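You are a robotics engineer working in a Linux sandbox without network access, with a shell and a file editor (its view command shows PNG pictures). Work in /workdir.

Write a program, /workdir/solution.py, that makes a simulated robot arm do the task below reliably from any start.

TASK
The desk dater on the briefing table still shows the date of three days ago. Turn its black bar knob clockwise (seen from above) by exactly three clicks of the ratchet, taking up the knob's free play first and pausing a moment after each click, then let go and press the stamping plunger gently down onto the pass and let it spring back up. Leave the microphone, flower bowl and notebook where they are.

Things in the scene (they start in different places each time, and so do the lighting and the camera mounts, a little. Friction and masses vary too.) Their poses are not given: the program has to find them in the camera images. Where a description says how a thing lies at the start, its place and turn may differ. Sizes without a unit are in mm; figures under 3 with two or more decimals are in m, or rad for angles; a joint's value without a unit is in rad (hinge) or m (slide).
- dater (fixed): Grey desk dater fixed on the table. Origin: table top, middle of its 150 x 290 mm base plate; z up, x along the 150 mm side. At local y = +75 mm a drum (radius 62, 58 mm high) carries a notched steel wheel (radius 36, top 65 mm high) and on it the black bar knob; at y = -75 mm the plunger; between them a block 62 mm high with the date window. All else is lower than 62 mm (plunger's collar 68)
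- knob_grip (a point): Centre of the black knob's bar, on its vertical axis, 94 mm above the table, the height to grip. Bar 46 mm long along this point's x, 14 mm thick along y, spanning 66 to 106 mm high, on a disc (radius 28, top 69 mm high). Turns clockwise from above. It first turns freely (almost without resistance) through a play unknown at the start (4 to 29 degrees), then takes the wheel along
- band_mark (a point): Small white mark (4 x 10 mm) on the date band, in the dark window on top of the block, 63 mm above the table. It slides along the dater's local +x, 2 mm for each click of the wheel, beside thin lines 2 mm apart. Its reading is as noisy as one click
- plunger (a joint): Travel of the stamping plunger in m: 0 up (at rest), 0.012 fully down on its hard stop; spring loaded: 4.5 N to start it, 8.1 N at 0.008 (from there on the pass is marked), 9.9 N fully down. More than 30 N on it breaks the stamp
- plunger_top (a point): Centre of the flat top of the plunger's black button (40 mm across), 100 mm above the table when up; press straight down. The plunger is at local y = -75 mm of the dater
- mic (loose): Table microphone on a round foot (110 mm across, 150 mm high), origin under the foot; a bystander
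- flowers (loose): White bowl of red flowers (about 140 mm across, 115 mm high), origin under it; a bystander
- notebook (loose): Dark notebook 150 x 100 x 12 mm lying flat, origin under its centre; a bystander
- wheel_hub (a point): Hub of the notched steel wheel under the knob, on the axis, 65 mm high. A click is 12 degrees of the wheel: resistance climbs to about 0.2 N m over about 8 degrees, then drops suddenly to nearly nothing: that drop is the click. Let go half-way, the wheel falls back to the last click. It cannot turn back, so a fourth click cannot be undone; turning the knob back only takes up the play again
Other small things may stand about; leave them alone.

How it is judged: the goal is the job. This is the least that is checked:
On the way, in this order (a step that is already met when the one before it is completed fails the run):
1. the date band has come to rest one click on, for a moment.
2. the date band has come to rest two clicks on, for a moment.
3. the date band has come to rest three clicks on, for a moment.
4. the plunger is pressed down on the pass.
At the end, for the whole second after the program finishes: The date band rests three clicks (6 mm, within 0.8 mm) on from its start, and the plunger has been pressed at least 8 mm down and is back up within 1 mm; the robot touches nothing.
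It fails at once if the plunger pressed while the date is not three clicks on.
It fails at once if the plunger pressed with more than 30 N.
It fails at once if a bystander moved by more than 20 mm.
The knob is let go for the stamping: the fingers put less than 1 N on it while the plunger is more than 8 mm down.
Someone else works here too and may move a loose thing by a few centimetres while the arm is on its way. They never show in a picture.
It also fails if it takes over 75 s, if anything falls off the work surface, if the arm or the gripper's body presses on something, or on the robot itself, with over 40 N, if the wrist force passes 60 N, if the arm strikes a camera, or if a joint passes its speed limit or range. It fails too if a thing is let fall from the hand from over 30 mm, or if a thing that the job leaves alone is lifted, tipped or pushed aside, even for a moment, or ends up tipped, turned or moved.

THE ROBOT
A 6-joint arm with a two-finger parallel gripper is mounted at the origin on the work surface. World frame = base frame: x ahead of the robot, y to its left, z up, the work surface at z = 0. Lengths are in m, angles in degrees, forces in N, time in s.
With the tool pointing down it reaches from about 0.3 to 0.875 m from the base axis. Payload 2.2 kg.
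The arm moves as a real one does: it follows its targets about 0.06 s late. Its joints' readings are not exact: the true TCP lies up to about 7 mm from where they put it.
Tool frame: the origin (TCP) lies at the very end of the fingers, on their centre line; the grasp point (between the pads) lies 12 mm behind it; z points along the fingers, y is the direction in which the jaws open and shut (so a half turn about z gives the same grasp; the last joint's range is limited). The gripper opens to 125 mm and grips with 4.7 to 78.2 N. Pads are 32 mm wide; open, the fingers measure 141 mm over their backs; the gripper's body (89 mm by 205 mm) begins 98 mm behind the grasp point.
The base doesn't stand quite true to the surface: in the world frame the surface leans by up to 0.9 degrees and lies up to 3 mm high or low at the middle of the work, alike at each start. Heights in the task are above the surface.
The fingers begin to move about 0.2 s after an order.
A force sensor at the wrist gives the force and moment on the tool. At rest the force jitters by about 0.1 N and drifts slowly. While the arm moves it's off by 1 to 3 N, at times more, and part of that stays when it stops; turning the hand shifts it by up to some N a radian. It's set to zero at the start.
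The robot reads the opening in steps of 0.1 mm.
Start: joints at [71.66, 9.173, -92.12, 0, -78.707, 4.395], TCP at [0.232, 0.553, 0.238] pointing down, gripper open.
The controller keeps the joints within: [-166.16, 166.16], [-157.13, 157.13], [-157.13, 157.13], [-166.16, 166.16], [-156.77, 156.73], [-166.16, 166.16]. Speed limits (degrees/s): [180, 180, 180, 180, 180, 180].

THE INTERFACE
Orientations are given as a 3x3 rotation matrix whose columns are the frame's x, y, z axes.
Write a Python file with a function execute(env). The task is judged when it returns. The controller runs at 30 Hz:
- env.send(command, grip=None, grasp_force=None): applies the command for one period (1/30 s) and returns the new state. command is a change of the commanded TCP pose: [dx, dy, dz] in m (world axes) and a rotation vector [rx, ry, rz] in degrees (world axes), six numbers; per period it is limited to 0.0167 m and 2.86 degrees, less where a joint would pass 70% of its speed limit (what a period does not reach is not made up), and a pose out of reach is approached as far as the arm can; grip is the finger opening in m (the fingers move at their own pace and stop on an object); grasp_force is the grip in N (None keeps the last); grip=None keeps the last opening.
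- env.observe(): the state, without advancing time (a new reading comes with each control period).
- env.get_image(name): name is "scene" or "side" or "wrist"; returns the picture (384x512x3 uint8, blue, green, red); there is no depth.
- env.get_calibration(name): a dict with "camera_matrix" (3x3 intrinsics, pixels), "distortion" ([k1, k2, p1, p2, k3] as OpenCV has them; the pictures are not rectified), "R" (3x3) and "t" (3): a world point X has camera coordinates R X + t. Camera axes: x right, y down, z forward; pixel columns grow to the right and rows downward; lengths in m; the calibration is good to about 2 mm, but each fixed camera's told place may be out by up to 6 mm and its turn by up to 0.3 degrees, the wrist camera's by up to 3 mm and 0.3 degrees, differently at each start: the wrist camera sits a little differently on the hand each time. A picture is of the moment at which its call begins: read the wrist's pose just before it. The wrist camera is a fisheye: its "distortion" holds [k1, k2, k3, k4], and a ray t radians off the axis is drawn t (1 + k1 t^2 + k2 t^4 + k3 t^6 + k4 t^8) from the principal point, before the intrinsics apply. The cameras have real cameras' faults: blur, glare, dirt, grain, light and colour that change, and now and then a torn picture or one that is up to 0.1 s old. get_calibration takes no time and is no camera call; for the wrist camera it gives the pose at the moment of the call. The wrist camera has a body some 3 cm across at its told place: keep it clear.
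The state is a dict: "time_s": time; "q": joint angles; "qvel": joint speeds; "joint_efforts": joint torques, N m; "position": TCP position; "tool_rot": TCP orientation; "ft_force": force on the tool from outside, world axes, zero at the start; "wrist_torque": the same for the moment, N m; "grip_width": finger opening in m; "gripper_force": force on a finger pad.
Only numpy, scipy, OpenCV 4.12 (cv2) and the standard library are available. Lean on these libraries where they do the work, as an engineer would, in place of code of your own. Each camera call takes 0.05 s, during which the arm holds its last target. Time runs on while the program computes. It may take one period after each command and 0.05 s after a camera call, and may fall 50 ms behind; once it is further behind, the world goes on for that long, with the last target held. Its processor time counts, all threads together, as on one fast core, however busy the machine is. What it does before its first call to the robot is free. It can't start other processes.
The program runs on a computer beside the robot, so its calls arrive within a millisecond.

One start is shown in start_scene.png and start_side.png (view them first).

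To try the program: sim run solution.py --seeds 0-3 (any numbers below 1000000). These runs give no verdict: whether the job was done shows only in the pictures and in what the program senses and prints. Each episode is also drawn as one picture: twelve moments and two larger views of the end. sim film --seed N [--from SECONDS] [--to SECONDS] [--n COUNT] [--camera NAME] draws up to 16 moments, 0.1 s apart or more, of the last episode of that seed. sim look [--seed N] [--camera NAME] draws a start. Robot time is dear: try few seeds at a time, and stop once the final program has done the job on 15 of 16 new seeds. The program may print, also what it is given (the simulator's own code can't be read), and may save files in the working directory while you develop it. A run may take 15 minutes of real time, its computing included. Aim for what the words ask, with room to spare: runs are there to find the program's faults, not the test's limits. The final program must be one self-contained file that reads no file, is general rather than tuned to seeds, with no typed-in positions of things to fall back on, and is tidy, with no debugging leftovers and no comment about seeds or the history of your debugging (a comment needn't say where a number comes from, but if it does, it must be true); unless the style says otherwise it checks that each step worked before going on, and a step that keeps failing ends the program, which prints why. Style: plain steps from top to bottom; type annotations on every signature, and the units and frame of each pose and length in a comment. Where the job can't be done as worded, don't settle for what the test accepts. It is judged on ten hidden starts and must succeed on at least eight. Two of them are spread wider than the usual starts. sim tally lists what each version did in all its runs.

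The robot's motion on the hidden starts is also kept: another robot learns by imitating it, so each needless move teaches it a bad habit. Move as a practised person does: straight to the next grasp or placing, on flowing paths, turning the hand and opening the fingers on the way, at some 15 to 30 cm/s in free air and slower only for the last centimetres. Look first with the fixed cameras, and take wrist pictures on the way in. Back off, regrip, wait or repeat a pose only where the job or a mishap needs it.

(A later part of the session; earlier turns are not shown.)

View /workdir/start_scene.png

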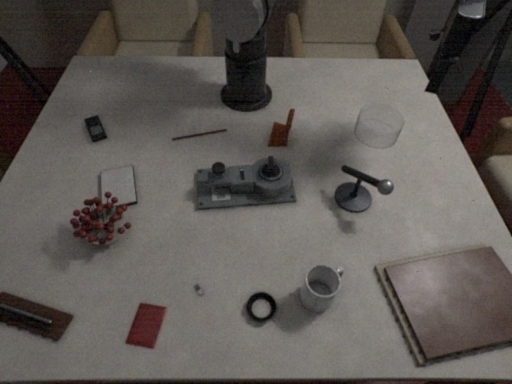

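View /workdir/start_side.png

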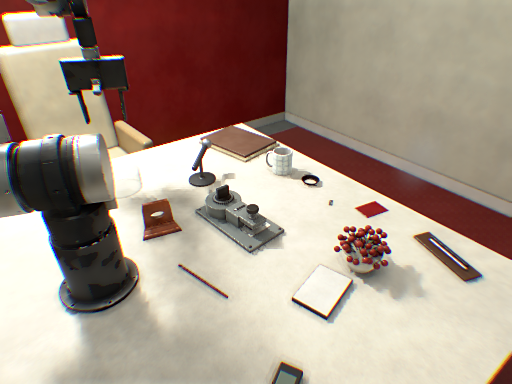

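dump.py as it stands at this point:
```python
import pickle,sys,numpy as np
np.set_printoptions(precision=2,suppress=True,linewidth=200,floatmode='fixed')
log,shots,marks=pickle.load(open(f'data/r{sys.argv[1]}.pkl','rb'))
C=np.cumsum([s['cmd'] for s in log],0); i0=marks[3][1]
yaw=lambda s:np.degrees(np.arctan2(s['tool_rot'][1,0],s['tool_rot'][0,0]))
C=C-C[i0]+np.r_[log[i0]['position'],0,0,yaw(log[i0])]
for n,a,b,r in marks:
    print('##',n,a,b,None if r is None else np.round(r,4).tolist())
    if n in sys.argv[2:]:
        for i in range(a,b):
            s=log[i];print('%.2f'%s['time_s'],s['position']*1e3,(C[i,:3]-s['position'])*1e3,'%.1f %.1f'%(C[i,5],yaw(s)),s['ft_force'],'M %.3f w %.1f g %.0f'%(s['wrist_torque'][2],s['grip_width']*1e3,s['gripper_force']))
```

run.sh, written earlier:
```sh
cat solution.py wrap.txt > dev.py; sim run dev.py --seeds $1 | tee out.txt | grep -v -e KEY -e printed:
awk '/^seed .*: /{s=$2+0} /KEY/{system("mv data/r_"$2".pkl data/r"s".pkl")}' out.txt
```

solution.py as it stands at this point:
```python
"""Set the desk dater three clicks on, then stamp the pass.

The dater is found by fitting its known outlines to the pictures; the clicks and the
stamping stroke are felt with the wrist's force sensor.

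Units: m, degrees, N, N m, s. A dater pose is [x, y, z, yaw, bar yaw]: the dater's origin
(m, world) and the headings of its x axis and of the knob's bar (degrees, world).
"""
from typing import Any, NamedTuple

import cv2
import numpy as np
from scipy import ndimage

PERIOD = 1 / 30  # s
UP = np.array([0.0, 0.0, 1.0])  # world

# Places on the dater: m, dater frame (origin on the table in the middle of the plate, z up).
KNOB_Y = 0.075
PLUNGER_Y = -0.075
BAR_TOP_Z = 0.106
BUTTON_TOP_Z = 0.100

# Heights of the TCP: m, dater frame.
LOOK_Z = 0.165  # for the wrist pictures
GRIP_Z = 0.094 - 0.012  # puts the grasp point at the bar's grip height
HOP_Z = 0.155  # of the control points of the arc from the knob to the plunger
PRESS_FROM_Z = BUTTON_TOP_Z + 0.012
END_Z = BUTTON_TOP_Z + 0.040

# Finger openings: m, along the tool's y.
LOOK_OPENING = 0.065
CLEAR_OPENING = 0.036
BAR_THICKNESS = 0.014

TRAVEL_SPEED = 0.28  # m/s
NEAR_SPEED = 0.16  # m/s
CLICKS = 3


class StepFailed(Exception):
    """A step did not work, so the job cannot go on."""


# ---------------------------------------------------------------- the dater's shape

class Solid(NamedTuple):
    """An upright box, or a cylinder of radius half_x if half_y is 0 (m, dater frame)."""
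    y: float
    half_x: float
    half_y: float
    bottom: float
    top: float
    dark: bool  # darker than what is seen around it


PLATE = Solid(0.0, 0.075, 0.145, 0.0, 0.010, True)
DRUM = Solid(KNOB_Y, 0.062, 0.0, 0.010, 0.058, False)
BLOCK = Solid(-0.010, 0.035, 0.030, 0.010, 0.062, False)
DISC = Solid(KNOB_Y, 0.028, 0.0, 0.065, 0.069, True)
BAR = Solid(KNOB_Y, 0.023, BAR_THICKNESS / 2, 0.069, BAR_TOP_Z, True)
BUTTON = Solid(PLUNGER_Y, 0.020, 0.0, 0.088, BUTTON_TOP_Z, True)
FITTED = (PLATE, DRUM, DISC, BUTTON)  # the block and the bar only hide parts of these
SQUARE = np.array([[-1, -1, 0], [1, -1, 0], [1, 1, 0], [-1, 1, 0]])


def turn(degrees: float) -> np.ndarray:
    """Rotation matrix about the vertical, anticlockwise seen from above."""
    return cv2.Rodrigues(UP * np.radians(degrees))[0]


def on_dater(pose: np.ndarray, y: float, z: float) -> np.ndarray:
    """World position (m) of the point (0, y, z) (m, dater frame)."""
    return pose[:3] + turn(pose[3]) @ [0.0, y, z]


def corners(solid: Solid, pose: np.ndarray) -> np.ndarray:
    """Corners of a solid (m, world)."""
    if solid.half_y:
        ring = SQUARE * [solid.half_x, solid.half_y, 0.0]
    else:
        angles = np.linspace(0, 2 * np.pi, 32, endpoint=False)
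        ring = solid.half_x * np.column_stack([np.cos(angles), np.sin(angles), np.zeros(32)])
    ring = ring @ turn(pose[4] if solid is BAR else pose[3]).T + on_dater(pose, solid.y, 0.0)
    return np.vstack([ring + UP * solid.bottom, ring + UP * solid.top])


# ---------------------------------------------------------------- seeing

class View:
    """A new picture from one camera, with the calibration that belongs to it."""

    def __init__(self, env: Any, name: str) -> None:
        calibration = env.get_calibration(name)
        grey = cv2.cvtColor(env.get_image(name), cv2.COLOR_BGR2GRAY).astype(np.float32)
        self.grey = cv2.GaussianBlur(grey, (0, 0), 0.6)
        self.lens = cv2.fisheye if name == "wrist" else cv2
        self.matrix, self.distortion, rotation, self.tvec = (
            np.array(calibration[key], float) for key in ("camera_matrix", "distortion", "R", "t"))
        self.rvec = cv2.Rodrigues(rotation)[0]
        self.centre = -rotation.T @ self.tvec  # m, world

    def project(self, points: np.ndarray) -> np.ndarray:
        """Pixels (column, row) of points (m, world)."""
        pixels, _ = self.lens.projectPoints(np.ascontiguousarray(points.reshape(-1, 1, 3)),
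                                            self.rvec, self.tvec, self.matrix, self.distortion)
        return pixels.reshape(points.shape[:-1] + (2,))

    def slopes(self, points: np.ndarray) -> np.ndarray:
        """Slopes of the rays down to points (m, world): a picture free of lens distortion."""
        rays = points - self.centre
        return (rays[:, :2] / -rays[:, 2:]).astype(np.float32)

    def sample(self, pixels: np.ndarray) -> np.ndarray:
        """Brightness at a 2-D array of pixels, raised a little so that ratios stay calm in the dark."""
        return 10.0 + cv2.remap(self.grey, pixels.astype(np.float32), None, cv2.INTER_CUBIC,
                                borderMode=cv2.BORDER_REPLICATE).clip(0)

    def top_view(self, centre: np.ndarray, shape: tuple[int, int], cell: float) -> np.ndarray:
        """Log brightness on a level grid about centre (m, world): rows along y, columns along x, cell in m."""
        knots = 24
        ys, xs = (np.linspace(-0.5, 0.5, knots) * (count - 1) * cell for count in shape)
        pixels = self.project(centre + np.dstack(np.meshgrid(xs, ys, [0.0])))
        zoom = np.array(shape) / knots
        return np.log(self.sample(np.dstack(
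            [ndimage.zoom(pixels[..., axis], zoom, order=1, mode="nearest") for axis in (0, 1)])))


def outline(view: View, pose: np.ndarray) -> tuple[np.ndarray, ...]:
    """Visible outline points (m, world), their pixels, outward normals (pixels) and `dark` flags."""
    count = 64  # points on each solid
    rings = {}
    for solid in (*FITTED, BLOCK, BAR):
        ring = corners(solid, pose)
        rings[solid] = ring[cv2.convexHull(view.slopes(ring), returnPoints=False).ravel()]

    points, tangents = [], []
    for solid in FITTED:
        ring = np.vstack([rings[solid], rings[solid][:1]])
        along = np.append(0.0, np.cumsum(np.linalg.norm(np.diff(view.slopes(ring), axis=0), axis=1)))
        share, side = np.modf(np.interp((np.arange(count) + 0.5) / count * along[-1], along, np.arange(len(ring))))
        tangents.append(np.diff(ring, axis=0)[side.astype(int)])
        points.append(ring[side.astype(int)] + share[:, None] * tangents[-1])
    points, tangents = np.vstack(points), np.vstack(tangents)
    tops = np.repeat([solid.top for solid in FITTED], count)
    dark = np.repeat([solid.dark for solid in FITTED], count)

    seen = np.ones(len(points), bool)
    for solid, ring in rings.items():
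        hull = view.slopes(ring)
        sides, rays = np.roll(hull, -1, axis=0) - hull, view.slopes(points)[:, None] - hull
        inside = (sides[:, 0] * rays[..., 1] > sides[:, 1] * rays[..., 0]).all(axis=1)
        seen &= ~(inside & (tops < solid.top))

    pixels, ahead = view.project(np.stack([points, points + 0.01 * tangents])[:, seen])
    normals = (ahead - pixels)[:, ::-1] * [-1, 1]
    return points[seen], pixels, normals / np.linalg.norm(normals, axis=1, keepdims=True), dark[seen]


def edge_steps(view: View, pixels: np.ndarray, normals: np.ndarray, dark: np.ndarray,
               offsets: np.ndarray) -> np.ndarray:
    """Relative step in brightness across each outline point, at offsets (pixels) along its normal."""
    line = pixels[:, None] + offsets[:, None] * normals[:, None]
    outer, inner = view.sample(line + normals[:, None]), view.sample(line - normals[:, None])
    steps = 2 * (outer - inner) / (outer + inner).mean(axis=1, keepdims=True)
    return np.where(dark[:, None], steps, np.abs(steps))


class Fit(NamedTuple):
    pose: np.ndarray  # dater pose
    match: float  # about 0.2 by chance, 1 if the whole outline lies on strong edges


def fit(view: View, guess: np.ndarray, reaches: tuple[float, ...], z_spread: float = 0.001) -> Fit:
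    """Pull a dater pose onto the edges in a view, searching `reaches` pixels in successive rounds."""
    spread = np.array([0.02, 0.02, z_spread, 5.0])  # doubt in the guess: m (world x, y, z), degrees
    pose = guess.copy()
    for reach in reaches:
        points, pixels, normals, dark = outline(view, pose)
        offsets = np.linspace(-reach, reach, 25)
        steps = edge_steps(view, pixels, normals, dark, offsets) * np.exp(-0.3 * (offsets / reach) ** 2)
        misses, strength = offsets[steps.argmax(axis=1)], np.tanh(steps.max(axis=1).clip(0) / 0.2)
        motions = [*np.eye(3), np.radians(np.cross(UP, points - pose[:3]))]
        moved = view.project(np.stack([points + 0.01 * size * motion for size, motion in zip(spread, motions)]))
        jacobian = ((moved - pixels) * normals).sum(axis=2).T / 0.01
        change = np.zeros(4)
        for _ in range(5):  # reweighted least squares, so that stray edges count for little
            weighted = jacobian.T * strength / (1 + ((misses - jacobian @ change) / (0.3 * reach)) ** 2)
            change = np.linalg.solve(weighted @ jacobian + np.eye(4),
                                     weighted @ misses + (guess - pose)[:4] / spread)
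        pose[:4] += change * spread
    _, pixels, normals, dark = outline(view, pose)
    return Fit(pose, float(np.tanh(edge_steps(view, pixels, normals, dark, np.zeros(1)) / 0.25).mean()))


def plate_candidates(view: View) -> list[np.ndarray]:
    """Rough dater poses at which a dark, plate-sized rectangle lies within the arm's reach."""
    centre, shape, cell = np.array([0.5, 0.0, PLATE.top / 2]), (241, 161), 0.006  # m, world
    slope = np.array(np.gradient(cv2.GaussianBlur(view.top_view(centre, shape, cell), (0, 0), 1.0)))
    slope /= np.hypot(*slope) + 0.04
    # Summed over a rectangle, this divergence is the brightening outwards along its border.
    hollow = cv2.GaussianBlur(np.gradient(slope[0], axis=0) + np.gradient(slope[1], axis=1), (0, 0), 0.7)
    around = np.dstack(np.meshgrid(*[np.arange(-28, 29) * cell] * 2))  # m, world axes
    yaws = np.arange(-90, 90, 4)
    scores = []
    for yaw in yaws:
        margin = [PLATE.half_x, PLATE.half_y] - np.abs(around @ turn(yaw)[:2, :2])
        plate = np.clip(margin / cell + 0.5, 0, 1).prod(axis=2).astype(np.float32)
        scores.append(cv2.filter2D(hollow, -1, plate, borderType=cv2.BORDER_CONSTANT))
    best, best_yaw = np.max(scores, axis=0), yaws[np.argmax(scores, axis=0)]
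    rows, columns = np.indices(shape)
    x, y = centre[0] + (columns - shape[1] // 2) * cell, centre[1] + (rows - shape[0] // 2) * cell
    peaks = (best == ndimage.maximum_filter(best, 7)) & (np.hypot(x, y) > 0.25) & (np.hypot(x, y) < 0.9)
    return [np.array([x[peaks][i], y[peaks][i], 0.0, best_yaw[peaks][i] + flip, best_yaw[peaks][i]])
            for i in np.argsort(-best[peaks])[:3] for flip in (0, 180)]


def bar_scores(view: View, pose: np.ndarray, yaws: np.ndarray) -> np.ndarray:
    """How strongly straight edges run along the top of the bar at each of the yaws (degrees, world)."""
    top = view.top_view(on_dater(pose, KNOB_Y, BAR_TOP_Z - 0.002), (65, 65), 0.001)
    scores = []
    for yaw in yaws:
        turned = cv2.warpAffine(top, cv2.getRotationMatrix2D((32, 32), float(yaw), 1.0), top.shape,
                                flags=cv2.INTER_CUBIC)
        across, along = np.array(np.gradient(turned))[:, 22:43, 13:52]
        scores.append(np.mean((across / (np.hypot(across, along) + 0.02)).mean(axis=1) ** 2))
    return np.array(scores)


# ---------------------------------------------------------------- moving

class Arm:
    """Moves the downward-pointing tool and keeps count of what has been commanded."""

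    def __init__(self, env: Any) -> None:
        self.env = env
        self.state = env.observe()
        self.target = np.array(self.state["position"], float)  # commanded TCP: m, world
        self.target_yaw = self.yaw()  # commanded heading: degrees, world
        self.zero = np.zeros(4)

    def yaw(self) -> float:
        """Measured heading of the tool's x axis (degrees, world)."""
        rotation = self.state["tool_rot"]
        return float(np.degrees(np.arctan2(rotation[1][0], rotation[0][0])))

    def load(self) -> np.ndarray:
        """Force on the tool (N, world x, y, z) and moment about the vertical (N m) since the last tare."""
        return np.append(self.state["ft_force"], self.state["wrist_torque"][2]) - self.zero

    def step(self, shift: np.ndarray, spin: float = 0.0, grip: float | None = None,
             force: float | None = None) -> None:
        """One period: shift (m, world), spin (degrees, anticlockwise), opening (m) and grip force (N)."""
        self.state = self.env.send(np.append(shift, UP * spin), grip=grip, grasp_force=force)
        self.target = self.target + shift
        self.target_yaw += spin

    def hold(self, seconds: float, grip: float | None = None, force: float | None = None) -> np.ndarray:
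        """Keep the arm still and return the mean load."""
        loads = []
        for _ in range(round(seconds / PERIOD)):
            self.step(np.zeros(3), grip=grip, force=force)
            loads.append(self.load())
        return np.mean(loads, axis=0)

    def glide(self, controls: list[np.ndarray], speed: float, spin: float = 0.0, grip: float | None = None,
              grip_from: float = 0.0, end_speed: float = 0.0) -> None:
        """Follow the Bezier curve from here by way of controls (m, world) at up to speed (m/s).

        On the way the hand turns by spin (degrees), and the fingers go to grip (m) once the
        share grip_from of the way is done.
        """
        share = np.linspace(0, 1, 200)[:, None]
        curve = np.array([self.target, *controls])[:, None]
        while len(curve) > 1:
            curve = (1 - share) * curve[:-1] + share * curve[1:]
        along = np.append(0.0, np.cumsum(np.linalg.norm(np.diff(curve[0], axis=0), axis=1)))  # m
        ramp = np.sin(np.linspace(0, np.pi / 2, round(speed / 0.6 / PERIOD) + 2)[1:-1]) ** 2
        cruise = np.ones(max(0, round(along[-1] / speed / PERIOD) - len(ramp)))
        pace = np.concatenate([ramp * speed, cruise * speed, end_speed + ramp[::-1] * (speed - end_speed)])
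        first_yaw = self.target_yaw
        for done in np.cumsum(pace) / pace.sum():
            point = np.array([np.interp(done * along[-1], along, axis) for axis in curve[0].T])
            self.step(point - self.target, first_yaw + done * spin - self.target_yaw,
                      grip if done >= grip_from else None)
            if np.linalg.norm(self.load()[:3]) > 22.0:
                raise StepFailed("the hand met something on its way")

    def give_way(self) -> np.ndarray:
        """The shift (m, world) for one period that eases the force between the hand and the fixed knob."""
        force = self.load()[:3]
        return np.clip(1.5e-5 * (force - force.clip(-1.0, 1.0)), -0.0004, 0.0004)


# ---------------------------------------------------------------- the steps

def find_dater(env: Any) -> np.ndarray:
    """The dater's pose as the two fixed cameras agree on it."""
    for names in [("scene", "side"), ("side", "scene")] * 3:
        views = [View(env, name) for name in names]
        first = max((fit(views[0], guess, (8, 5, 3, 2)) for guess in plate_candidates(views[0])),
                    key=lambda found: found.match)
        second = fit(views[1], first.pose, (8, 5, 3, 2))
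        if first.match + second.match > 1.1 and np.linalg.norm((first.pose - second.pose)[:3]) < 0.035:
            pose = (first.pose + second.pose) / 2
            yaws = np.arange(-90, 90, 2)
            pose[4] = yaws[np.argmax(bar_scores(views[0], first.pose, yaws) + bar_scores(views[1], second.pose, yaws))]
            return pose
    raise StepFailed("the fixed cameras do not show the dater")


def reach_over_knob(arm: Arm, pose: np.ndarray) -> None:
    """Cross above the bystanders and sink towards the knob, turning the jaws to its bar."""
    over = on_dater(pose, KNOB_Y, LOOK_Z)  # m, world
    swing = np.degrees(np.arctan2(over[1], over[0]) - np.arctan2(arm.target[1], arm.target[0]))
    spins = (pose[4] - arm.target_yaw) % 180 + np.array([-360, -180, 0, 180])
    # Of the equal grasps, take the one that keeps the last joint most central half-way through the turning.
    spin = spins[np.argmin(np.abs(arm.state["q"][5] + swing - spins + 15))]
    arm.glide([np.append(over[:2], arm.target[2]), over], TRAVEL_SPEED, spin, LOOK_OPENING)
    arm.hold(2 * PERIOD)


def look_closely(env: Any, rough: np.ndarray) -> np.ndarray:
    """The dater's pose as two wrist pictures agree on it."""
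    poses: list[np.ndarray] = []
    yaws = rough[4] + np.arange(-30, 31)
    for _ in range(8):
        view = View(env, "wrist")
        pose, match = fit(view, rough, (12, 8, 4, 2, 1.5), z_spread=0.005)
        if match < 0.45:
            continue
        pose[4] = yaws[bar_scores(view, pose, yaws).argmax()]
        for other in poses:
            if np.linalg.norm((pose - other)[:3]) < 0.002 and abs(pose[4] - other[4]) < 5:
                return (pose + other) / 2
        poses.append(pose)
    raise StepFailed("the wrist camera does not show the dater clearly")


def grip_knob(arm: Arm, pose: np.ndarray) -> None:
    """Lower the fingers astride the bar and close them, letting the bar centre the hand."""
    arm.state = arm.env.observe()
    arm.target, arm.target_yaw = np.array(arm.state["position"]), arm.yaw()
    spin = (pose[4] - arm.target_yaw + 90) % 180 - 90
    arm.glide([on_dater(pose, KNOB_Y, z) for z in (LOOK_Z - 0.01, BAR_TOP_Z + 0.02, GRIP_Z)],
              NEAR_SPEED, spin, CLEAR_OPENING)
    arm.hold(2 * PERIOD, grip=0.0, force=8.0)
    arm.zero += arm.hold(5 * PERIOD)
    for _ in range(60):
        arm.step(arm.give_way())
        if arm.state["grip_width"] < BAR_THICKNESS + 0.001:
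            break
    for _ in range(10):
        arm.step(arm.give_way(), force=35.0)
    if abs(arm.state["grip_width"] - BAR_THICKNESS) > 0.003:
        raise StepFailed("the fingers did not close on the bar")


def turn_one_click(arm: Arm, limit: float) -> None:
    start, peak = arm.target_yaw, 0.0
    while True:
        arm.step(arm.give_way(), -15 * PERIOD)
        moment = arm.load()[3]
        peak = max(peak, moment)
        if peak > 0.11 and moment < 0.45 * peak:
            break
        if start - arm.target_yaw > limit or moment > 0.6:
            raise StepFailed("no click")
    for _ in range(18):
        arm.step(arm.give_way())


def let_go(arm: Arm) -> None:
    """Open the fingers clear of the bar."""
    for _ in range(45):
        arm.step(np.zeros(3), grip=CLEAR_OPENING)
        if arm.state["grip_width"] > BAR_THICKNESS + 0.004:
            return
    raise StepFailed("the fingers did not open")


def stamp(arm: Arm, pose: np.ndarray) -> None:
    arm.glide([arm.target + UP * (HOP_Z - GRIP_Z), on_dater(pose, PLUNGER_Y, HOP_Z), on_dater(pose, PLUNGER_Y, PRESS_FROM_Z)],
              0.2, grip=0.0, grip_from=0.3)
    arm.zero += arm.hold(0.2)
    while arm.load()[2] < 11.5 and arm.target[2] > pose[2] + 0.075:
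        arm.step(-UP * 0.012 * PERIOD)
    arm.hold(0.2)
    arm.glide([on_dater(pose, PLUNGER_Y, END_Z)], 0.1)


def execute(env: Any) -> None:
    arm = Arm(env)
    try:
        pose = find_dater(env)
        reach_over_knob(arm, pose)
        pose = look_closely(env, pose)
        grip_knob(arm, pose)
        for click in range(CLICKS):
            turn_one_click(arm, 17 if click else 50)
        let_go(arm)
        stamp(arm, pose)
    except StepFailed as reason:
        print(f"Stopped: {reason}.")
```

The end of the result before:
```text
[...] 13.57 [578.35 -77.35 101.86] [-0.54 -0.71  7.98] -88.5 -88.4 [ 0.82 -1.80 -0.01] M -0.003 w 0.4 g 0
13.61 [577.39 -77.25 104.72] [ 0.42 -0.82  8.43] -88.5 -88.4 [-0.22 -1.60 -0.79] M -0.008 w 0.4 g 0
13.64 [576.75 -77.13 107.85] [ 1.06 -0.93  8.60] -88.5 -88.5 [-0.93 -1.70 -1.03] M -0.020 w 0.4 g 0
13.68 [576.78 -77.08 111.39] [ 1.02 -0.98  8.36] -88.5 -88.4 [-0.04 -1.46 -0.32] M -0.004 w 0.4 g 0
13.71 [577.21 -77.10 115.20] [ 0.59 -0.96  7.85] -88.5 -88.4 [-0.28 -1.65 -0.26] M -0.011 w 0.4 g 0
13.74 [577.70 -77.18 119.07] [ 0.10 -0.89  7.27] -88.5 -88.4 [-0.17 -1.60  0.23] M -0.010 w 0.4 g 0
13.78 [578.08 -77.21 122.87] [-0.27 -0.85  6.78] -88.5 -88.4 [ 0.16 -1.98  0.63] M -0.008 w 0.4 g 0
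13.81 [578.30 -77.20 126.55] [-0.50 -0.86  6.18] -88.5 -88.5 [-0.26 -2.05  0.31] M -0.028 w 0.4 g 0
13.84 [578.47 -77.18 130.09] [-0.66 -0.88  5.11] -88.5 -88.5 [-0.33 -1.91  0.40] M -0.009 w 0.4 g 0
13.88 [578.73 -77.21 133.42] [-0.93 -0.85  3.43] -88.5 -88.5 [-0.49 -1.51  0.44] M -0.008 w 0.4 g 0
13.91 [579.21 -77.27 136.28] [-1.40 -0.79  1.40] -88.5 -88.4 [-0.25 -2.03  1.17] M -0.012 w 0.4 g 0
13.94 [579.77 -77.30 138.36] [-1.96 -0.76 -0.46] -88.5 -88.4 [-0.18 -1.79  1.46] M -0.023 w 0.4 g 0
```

```bash
cd /workdir; cat > edit.py <<'E'
s=open('solution.py').read()
s=s[:s.index('# ---------------------------------------------------------------- moving')]
s=s.replace('''HOP_Z = 0.155  # of the control points of the arc from the knob to the plunger
PRESS_FROM_Z = BUTTON_TOP_Z + 0.012
''','''HOP_Z = 0.145  # of the control points of the arc from the knob to the plunger
PRESS_FROM_Z = BUTTON_TOP_Z + 0.014
''').replace('''CLICKS = 3
''','''CREEP_SPEED = 0.025  # m/s, near and on the plunger
TURN_SPEED = 20.0  # degrees/s

CLICKS = 3
CLICK_ANGLE = 12.0  # degrees
MOST_PLAY = 29.0  # degrees
CLICK_PAUSE = 0.7  # s
STROKE = 0.0105  # m of plunger travel: well past the marking depth, short of the hard stop
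''').replace('''        self.matrix, self.dis''','''        self.last_row = 245 if name == "wrist" else len(grey)  # the gripper fills the wrist picture below it
        self.matrix, self.dis''').replace('''    seen = np.ones(len(points), bool)
''','''    pixels, ahead = view.project(np.stack([points, points + 0.01 * tangents]))
    normals = (ahead - pixels)[:, ::-1] * [-1, 1]
    normals /= np.linalg.norm(normals, axis=1, keepdims=True)

    seen = pixels[:, 1] < view.last_row
''').replace('''
    pixels, ahead = view.project(np.stack([points, points + 0.01 * tangents])[:, seen])
    normals = (ahead - pixels)[:, ::-1] * [-1, 1]
    return points[seen], pixels, normals / np.linalg.norm(normals, axis=1, keepdims=True), dark[seen]
''','''    return points[seen], pixels[seen], normals[seen], dark[seen]
''').replace("else len(grey)  #","else np.inf  #")
s+='''# ---------------------------------------------------------------- moving

class Arm:
    """Moves the downward-pointing tool and keeps count of what has been commanded."""

    def __init__(self, env: Any) -> None:
        self.env = env
        self.state = env.observe()
        self.target = self.position()  # commanded TCP: m, world
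        self.target_yaw = self.yaw()  # commanded heading: degrees, world
        self.zero = np.zeros(4)  # what the force sensor reads without load

    def position(self) -> np.ndarray:
        """Measured TCP (m, world)."""
        return np.array(self.state["position"], float)

    def yaw(self) -> float:
        """Measured heading of the tool's x axis (degrees, world)."""
        rotation = self.state["tool_rot"]
        return float(np.degrees(np.arctan2(rotation[1][0], rotation[0][0])))

    def load(self) -> np.ndarray:
        """Force on the tool (N, world x, y, z) and moment about the vertical (N m)."""
        return np.append(self.state["ft_force"], self.state["wrist_torque"][2]) - self.zero

    def step(self, shift: np.ndarray, spin: float = 0.0, grip: float | None = None,
             force: float | None = None) -> None:
        """One period: shift (m, world), spin (degrees, anticlockwise), opening (m) and grip force (N)."""
        self.state = self.env.send(np.append(shift, UP * spin), grip=grip, grasp_force=force)
        self.target = self.target + shift
        self.target_yaw += spin

    def settle(self, periods: int) -> None:
        """At rest in free air: zero the load and match the count of commands to the measured TCP."""
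        loads, positions = [], []
        for _ in range(periods):
            self.step(np.zeros(3))
            loads.append(self.load())
            positions.append(self.position())
        self.zero += np.mean(loads, axis=0)
        self.target = np.mean(positions, axis=0)

    def glide(self, controls: list[np.ndarray], speeds: tuple[float, float, float], spin: float = 0.0,
              grip: float | None = None, grip_from: float = 0.0) -> None:
        """Follow the Bezier curve from here by way of controls (m, world).

        speeds (m/s) are those at the start, on the way and at the end. Meanwhile the hand turns
        by spin (degrees), and the fingers go to grip (m) once the share grip_from of the way is done.
        """
        share = np.linspace(0, 1, 200)[:, None]
        curve = np.array([self.target, *controls])[:, None]
        while len(curve) > 1:
            curve = (1 - share) * curve[:-1] + share * curve[1:]
        along = np.append(0.0, np.cumsum(np.linalg.norm(np.diff(curve[0], axis=0), axis=1)))  # m

        first, cruise, last = speeds
        ramp = np.sin(np.linspace(0, np.pi / 2, round((0.25 + cruise) / PERIOD))[1:-1]) ** 2
        pace = np.concatenate([first + ramp * (cruise - first),
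                               np.full(max(0, round(along[-1] / cruise / PERIOD) - len(ramp)), cruise),
                               last + ramp[::-1] * (cruise - last)])
        first_yaw = self.target_yaw
        for done in np.cumsum(pace) / pace.sum():
            point = np.array([np.interp(done * along[-1], along, axis) for axis in curve[0].T])
            self.step(point - self.target, first_yaw + done * spin - self.target_yaw,
                      grip if done >= grip_from else None)
            if np.linalg.norm(self.load()[:3]) > 18.0:
                raise StepFailed("the hand met something on its way")

    def give_way(self) -> np.ndarray:
        """The shift (m, world) for one period that eases the force between the hand and the knob's axle."""
        compliance = 0.0002  # m/N
        eased = self.position() + compliance * self.load()[:3]
        return np.clip(0.2 * (eased - self.target), -0.0005, 0.0005)


# ---------------------------------------------------------------- the steps

def find_dater(env: Any) -> np.ndarray:
    """The dater's pose as the two fixed cameras agree on it."""
    yaws = np.arange(-90, 90, 2)  # of the bar: degrees, world
    for names in [("scene", "side"), ("side", "scene")] * 3:
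        lead, other = (View(env, name) for name in names)
        first = max((fit(lead, guess, (8, 5, 3, 2)) for guess in plate_candidates(lead)),
                    key=lambda found: found.match)
        second = fit(other, first.pose, (8, 5, 3, 2))
        if first.match + second.match > 1.1 and np.linalg.norm((first.pose - second.pose)[:3]) < 0.035:
            pose = (first.pose + second.pose) / 2
            pose[4] = yaws[np.argmax(bar_scores(lead, first.pose, yaws) + bar_scores(other, second.pose, yaws))]
            return pose
    raise StepFailed("the fixed cameras do not show the dater")


def reach_over_knob(arm: Arm, pose: np.ndarray) -> None:
    """Cross above the bystanders and sink towards the knob, turning the jaws to its bar."""
    over = on_dater(pose, KNOB_Y, LOOK_Z)  # m, world
    swing = np.degrees(np.arctan2(over[1], over[0]) - np.arctan2(arm.target[1], arm.target[0]))
    spins = (pose[4] - arm.target_yaw) % 180 + np.array([-360, -180, 0, 180])
    # Of the equal grasps, take the nearest that leaves the last joint room for the clicks.
    last_joint = arm.state["q"][5] + swing - spins
    spin = min(spins[(last_joint > -130) & (last_joint < 85)], key=abs)
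    arm.glide([np.append(over[:2], arm.target[2]), over], (0.0, TRAVEL_SPEED, 0.0), spin, LOOK_OPENING)
    arm.settle(2)


def look_closely(env: Any, rough: np.ndarray) -> np.ndarray:
    """The dater's pose as two wrist pictures agree on it."""
    poses: list[np.ndarray] = []
    yaws = rough[4] + np.arange(-30, 31)  # of the bar: degrees, world
    for _ in range(8):
        view = View(env, "wrist")
        pose, match = fit(view, rough, (12, 8, 4, 2, 1.5), z_spread=0.005)
        if match < 0.45:
            continue
        pose[4] = yaws[bar_scores(view, pose, yaws).argmax()]
        for other in poses:
            if np.linalg.norm((pose - other)[:3]) < 0.003 and abs(pose[4] - other[4]) < 5:
                return (pose + other) / 2
        poses.append(pose)
    raise StepFailed("the wrist camera does not show the dater clearly")


def grip_knob(arm: Arm, pose: np.ndarray) -> bool:
    """Lower the fingers astride the bar and close them, letting it centre the hand; True if they hold it."""
    spin = (pose[4] - arm.target_yaw + 90) % 180 - 90
    arm.glide([on_dater(pose, KNOB_Y, z) for z in (LOOK_Z - 0.02, BAR_TOP_Z + 0.02, GRIP_Z)],
              (0.0, NEAR_SPEED, 0.0), spin, CLEAR_OPENING)
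    arm.step(np.zeros(3), grip=0.0, force=8.0)
    arm.settle(5)  # over before the fingers begin to move
    for _ in range(45):
        arm.step(arm.give_way())
        if arm.state["grip_width"] < BAR_THICKNESS + 0.001:
            break
    for _ in range(5):
        arm.step(arm.give_way(), force=40.0)
    return abs(arm.state["grip_width"] - BAR_THICKNESS) < 0.002


def let_go(arm: Arm) -> None:
    """Open the fingers clear of the bar."""
    for _ in range(45):
        arm.step(arm.give_way(), grip=CLEAR_OPENING)
        if arm.state["grip_width"] > BAR_THICKNESS + 0.002 and arm.state["gripper_force"] < 1.0:
            return
    raise StepFailed("the fingers did not come free of the knob")


def take_knob(env: Any, arm: Arm, pose: np.ndarray) -> np.ndarray:
    """Look closely and grip the knob, again after a miss; return the refined dater pose."""
    for _ in range(3):
        pose = look_closely(env, pose)
        if grip_knob(arm, pose):
            return pose
        let_go(arm)
        arm.glide([on_dater(pose, KNOB_Y, LOOK_Z)], (0.0, NEAR_SPEED, 0.0), grip=LOOK_OPENING)
        arm.settle(2)
    raise StepFailed("the fingers keep missing the knob's bar")


def turn_one_click(arm: Arm, least: float, most: float) -> None:
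    """Turn clockwise until the resistance has climbed and dropped, then pause.

    The click is expected after a turn of between least and most degrees.
    """
    spin = TURN_SPEED * PERIOD  # degrees in each period
    turned = resisted = 0.0  # degrees in all, and of the present climb
    peak = 0.0  # N m, of the present climb
    while True:
        arm.step(arm.give_way(), -spin)
        turned += spin
        moment = arm.load()[3]
        if resisted > 2.5 and moment < peak - max(0.09, 0.3 * peak):
            break
        resisted, peak = (resisted + spin, max(peak, moment)) if moment > 0.06 else (0.0, 0.0)
        if moment > 1.0 or np.linalg.norm(arm.load()[:3]) > 30.0:
            raise StepFailed("the knob jams")
        if turned > most:
            raise StepFailed(f"no click was felt in {most:.0f} degrees")
    if turned < least:
        raise StepFailed("a click came too early, so the count is in doubt")
    for _ in range(round(CLICK_PAUSE / PERIOD)):
        arm.step(arm.give_way())


def hop_to_plunger(arm: Arm, pose: np.ndarray) -> None:
    """Rise clear of the bar and arc over to the plunger, shutting the fingers on the way."""
    up = arm.target + UP * (HOP_Z - GRIP_Z)  # m, world
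    over = on_dater(pose, PLUNGER_Y, HOP_Z)  # m, world
    arm.glide([up, up, over, over, on_dater(pose, PLUNGER_Y, PRESS_FROM_Z)],
              (0.0, NEAR_SPEED, CREEP_SPEED), grip=0.0, grip_from=0.3)


def press_plunger(arm: Arm, pose: np.ndarray) -> float:
    """Feel for the button and push it through its stroke; return the TCP's height at the touch (m, world)."""
    down = -UP * CREEP_SPEED * PERIOD  # m, world
    free_loads = [arm.load()]
    while len(free_loads) < 5 or arm.load()[2] - np.median(free_loads, axis=0)[2] < 2.8:
        if arm.position()[2] < pose[2] + BUTTON_TOP_Z - 0.012:
            raise StepFailed("the fingers did not meet the plunger")
        free_loads.append(arm.load())
        arm.step(down)
    arm.zero += np.median(free_loads, axis=0)

    touch_z = float(arm.position()[2])
    lag = 0.06 * CREEP_SPEED  # m that the arm still moves once the commands stop
    while touch_z - arm.position()[2] < STROKE - lag and arm.load()[2] < 13.0:
        arm.step(down)
    for _ in range(6):
        arm.step(np.zeros(3))
    if touch_z - arm.position()[2] < 0.0085 or arm.load()[2] < 5.0:
        raise StepFailed("the plunger did not go down far enough")
    return touch_z


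def release_plunger(arm: Arm, pose: np.ndarray, touch_z: float) -> None:
    """Let the spring bring the plunger back up to touch_z (m, world) and lift the hand off it."""
    speed = 2 * CREEP_SPEED
    while arm.position()[2] < touch_z - 0.003:
        arm.step(UP * speed * PERIOD)
    followed = arm.load()[2] > 1.0
    arm.glide([on_dater(pose, PLUNGER_Y, END_Z)], (speed, NEAR_SPEED, 0.0))
    if not followed:
        raise StepFailed("the plunger did not spring back")


def execute(env: Any) -> None:
    """Do the job, or stop at the step that fails and say why."""
    arm = Arm(env)
    try:
        pose = find_dater(env)
        reach_over_knob(arm, pose)
        pose = take_knob(env, arm, pose)
        turn_one_click(arm, 0.0, MOST_PLAY + 1.5 * CLICK_ANGLE)  # the free play comes first
        for _ in range(CLICKS - 1):
            turn_one_click(arm, CLICK_ANGLE - 4, CLICK_ANGLE + 4)
        let_go(arm)
        hop_to_plunger(arm, pose)
        touch_z = press_plunger(arm, pose)
        release_plunger(arm, pose, touch_z)
    except StepFailed as reason:
        print(f"Stopped: {reason}.")
    else:
        print("The date is three clicks on and the pass is stamped.")
'''
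s=s.replace("END_Z = BUTTON_TOP_Z + 0.040","END_Z = BUTTON_TOP_Z + 0.050").replace("NEAR_SPEED = 0.16","NEAR_SPEED = 0.18")
open('solution.py','w').write(s)
E
python3 edit.py
sed -i "s/            i=len(e.log); r=None/&\n            if n=='let_go': e.get_image('wrist')/" wrap.txt
cat > rep.py <<'E'
import pickle,sys
from solution import *
np.set_printoptions(precision=1,suppress=True,linewidth=200,floatmode='fixed')
class E:
    def __init__(s,x): s.x=x
    def get_calibration(s,n): return s.x[2]
    def get_image(s,n): return s.x[1]
out=[]
for sd in sys.argv[1:]:
    log,shots,marks=pickle.load(open(f'data/r{sd}.pkl','rb'))
    M={}
    for n,a,b,r in marks: M.setdefault(n,[]).append((a,b,r))
    P=np.array([s['position'] for s in log]);F=np.array([s['ft_force'] for s in log]);T=np.array([s['wrist_torque'][2] for s in log])
    Y=np.degrees(np.unwrap([np.arctan2(s['tool_rot'][1,0],s['tool_rot'][0,0]) for s in log]))
    try:
        p0=M['find_dater'][0][2];p=M['look_closely'][-1][2]
        V=[View(E(x),x[0]) for x in shots]
        print(sd,'pose',p*[1e3,1e3,1e3,1,1],'d',(p-p0)*[1e3,1e3,1e3,1,1],'shots',len(shots)-2,'match',[round(fit(v,p,(8,5,3,2)).match,2) for v in V[:3]],'q6 %.0f'%log[-1]['q'][5])
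        C=M['turn_one_click'];a,b=C[0][0],C[-1][1];g=M['grip_knob'][-1]
        print('   turns',np.array([Y[a]-Y[b-1] for a,b,_ in C]),'peak',[round(float(T[a:b].max()),2) for a,b,_ in C],'rest',[round(float(T[b-8:b].mean()),2) for a,b,_ in C],'Fgrip %.1f Fturn %.1f'%(np.linalg.norm(F[g[0]:g[1]],axis=1).max(),np.linalg.norm(F[a:b],axis=1).max()),'off',(P[b]-on_dater(p,KNOB_Y,GRIP_Z))*1e3,'gripT',g[1]-g[0])
        a,b2,_=M['hop_to_plunger'][0];k=a+np.argmax(P[a:b2,2]>p[2]+.11)
        a,b3,tz=M['press_plunger'][0]
        print('   side drift %.1f'%(np.linalg.norm(P[b:k,:2]-P[b,:2],axis=1).max()*1e3),'touch %.1f stroke %.1f F %.1f'%((tz-p[2]-.1)*1e3,(tz-P[a:,2].min())*1e3,F[a:,2].max()-np.median(F[a:a+10,2])),'xy',(P[b3]-on_dater(p,PLUNGER_Y,0))[:2]*1e3)
        g=np.dstack(np.meshgrid(np.arange(-.03,.03,.0002),np.arange(-.025,.005,.0002),[.063]))@turn(p[3]).T+p[:3]
        ims=[cv2.normalize(v.sample(v.project(g)),None,0,255,cv2.NORM_MINMAX).astype(np.uint8) for v in (V[-3],V[-2])]
        im=np.vstack(ims);cv2.putText(im,sd,(3,15),0,.5,255);cv2.line(im,(70,150),(100,150),255,3);out.append(im)
    except Exception as e: print(sd,'INCOMPLETE',repr(e),list(M))
out+=[0*out[0]]*(-len(out)%4)
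cv2.imwrite('pics/band.png',np.vstack([np.hstack(out[i:i+4]) for i in range(0,len(out),4)]))
E
bash run.sh 1-4; python3 rep.py 1 2 3 4
```

View /workdir/pics/band.png

```text
seed 1: ran (13.87 s, 0.14 s of it while the program computed)
  peaks (forces smoothed over 0.04 s; joint_speed as a share of its limit): {'wrist_N': 9.23, 'joint_speed': 0.23}
    The date is three clicks on and the pass is stamped.
seed 2: ran (14.18 s, 0.15 s of it while the program computed)
  peaks (forces smoothed over 0.04 s; joint_speed as a share of its limit): {'wrist_N': 8.98, 'joint_speed': 0.27}
    The date is three clicks on and the pass is stamped.
seed 3: ran (14.57 s, 0.14 s of it while the program computed)
  peaks (forces smoothed over 0.04 s; joint_speed as a share of its limit): {'wrist_N': 8.68, 'joint_speed': 0.25}
    The date is three clicks on and the pass is stamped.
seed 4: ran (14.97 s, 0.13 s of it while the program computed)
  peaks (forces smoothed over 0.04 s; joint_speed as a share of its limit): {'wrist_N': 8.71, 'joint_speed': 0.28}
    The date is three clicks on and the pass is stamped.
seed 1 drawn, picture: /workdir/pics/film_20_1.png
seed 2 drawn, picture: /workdir/pics/film_20_2.png
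seed 3 drawn, picture: /workdir/pics/film_20_3.png
seed 4 drawn, picture: /workdir/pics/film_20_4.png
4 run
1 pose [541.3 209.3  -4.3  59.2  25.5] d [-6.5  7.0 -4.1  1.2 -8.5] shots 4 match [0.73, 0.84, 0.8] q6 47
   turns [28.7 12.0 12.0] peak [0.45, 0.45, 0.46] rest [0.0, -0.0, -0.01] Fgrip 8.8 Fturn 3.3 off [ 1.6 -0.7  0.3] gripT 42
   side drift 2.0 touch 1.3 stroke 11.1 F 8.7 xy [ 0.4 -0.1]
2 pose [614.6  28.5  -1.5 -24.2 -23.0] d [-8.9 -4.8 -1.4  0.7  7.0] shots 4 match [0.74, 0.81, 0.74] q6 67
   turns [19.4 11.9 11.9] peak [0.44, 0.43, 0.45] rest [-0.0, -0.01, 0.0] Fgrip 2.1 Fturn 2.1 off [ 1.2  2.2 -0.3] gripT 41
   side drift 2.0 touch 0.0 stroke 11.0 F 8.7 xy [ 0.3 -0.1]
3 pose [457.9 -93.7  -0.9  17.6   8.0] d [-3.2  3.2 -0.4  1.0  0.0] shots 4 match [0.76, 0.82, 0.81] q6 31
   turns [28.7 12.0 11.9] peak [0.46, 0.47, 0.46] rest [0.0, 0.0, -0.0] Fgrip 4.9 Fturn 2.7 off [ 0.6 -1.1 -0.3] gripT 41
   side drift 2.3 touch -0.0 stroke 10.9 F 8.6 xy [ 0.3 -0.2]
4 pose [631.9 -81.5  -3.8 -30.6 -60.5] d [ 3.3  4.0 -3.9  1.6 -0.5] shots 4 match [0.66, 0.8, 0.69] q6 -74
   turns [31.4 12.0 12.0] peak [0.51, 0.52, 0.51] rest [0.01, 0.0, 0.0] Fgrip 10.6 Fturn 4.4 off [ 0.4 -0.0  0.4] gripT 41
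   side drift 2.1 touch 3.4 stroke 10.8 F 8.5 xy [0.3 0.0]
```

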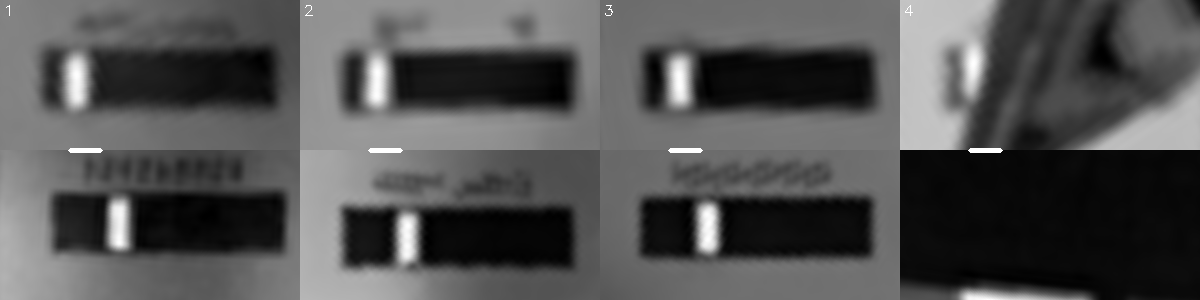

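View /workdir/pics/film_20_1.png

```bash
cd /workdir; python3 dump.py 1 grip_knob let_go press_plunger release_plunger | cut -c1-130
```

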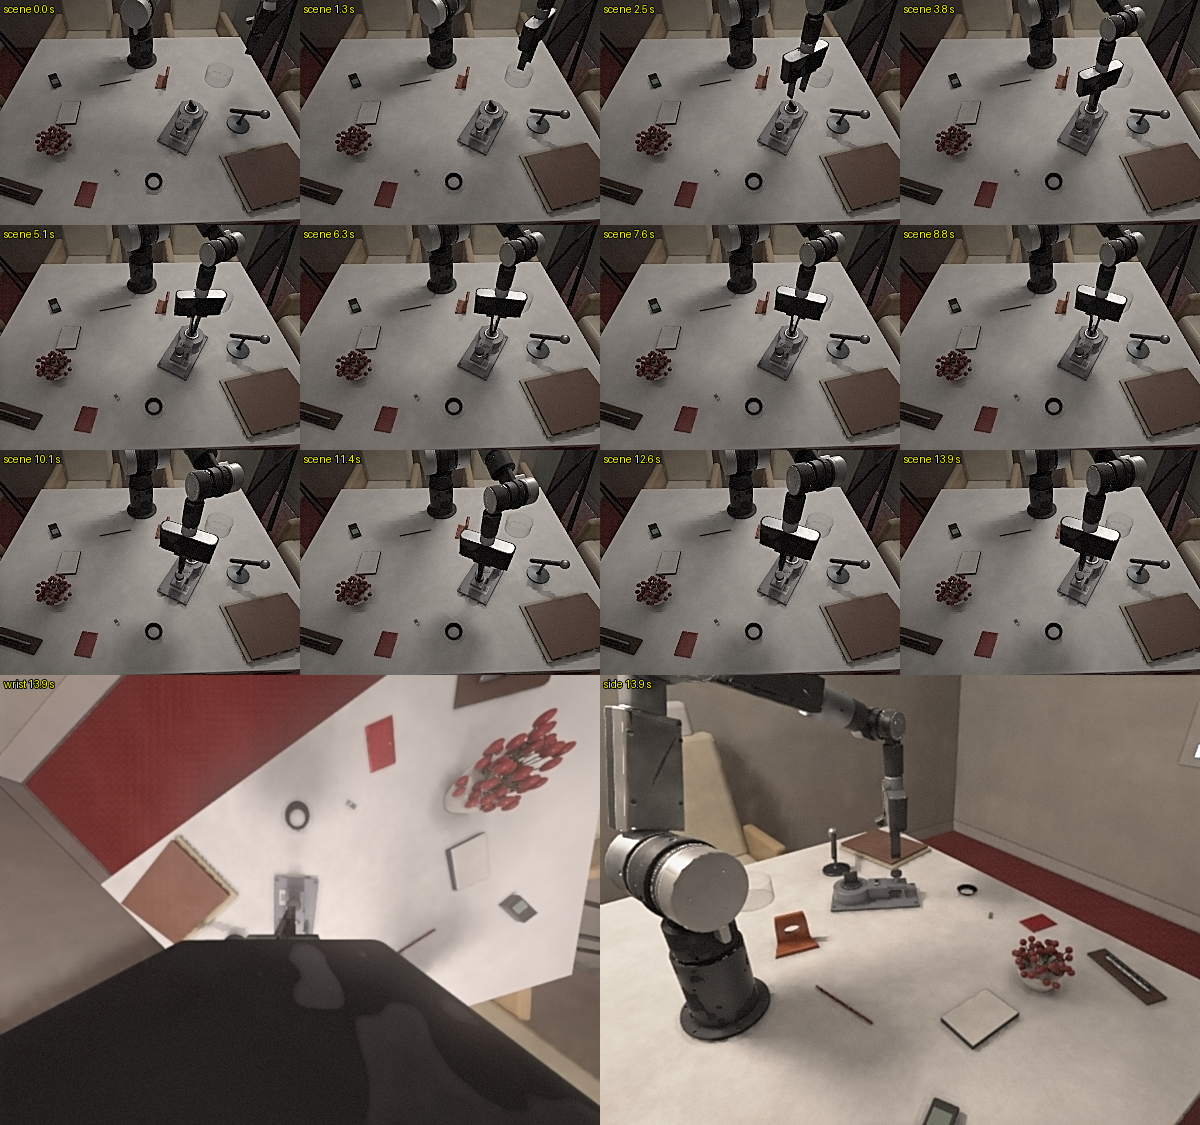

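```text
## find_dater 0 0 [0.5477, 0.2022, -0.0003, 57.9742, 34.0]
## reach_over_knob 0 61 None
## look_closely 61 61 [0.5413, 0.2093, -0.0043, 59.189, 25.5]
Traceback (most recent call last):
  File "/workdir/dump.py", line 8, in <module>
    print('##',n,a,b,None if r is None else np.round(r,4).tolist())
                                            ~~~~~~~~^^^^^
numpy._core._exceptions._UFuncOutputCastingError: Cannot cast ufunc 'multiply' output from dtype('float64') to dtype('bool') with casting rule 'same_kind'
```

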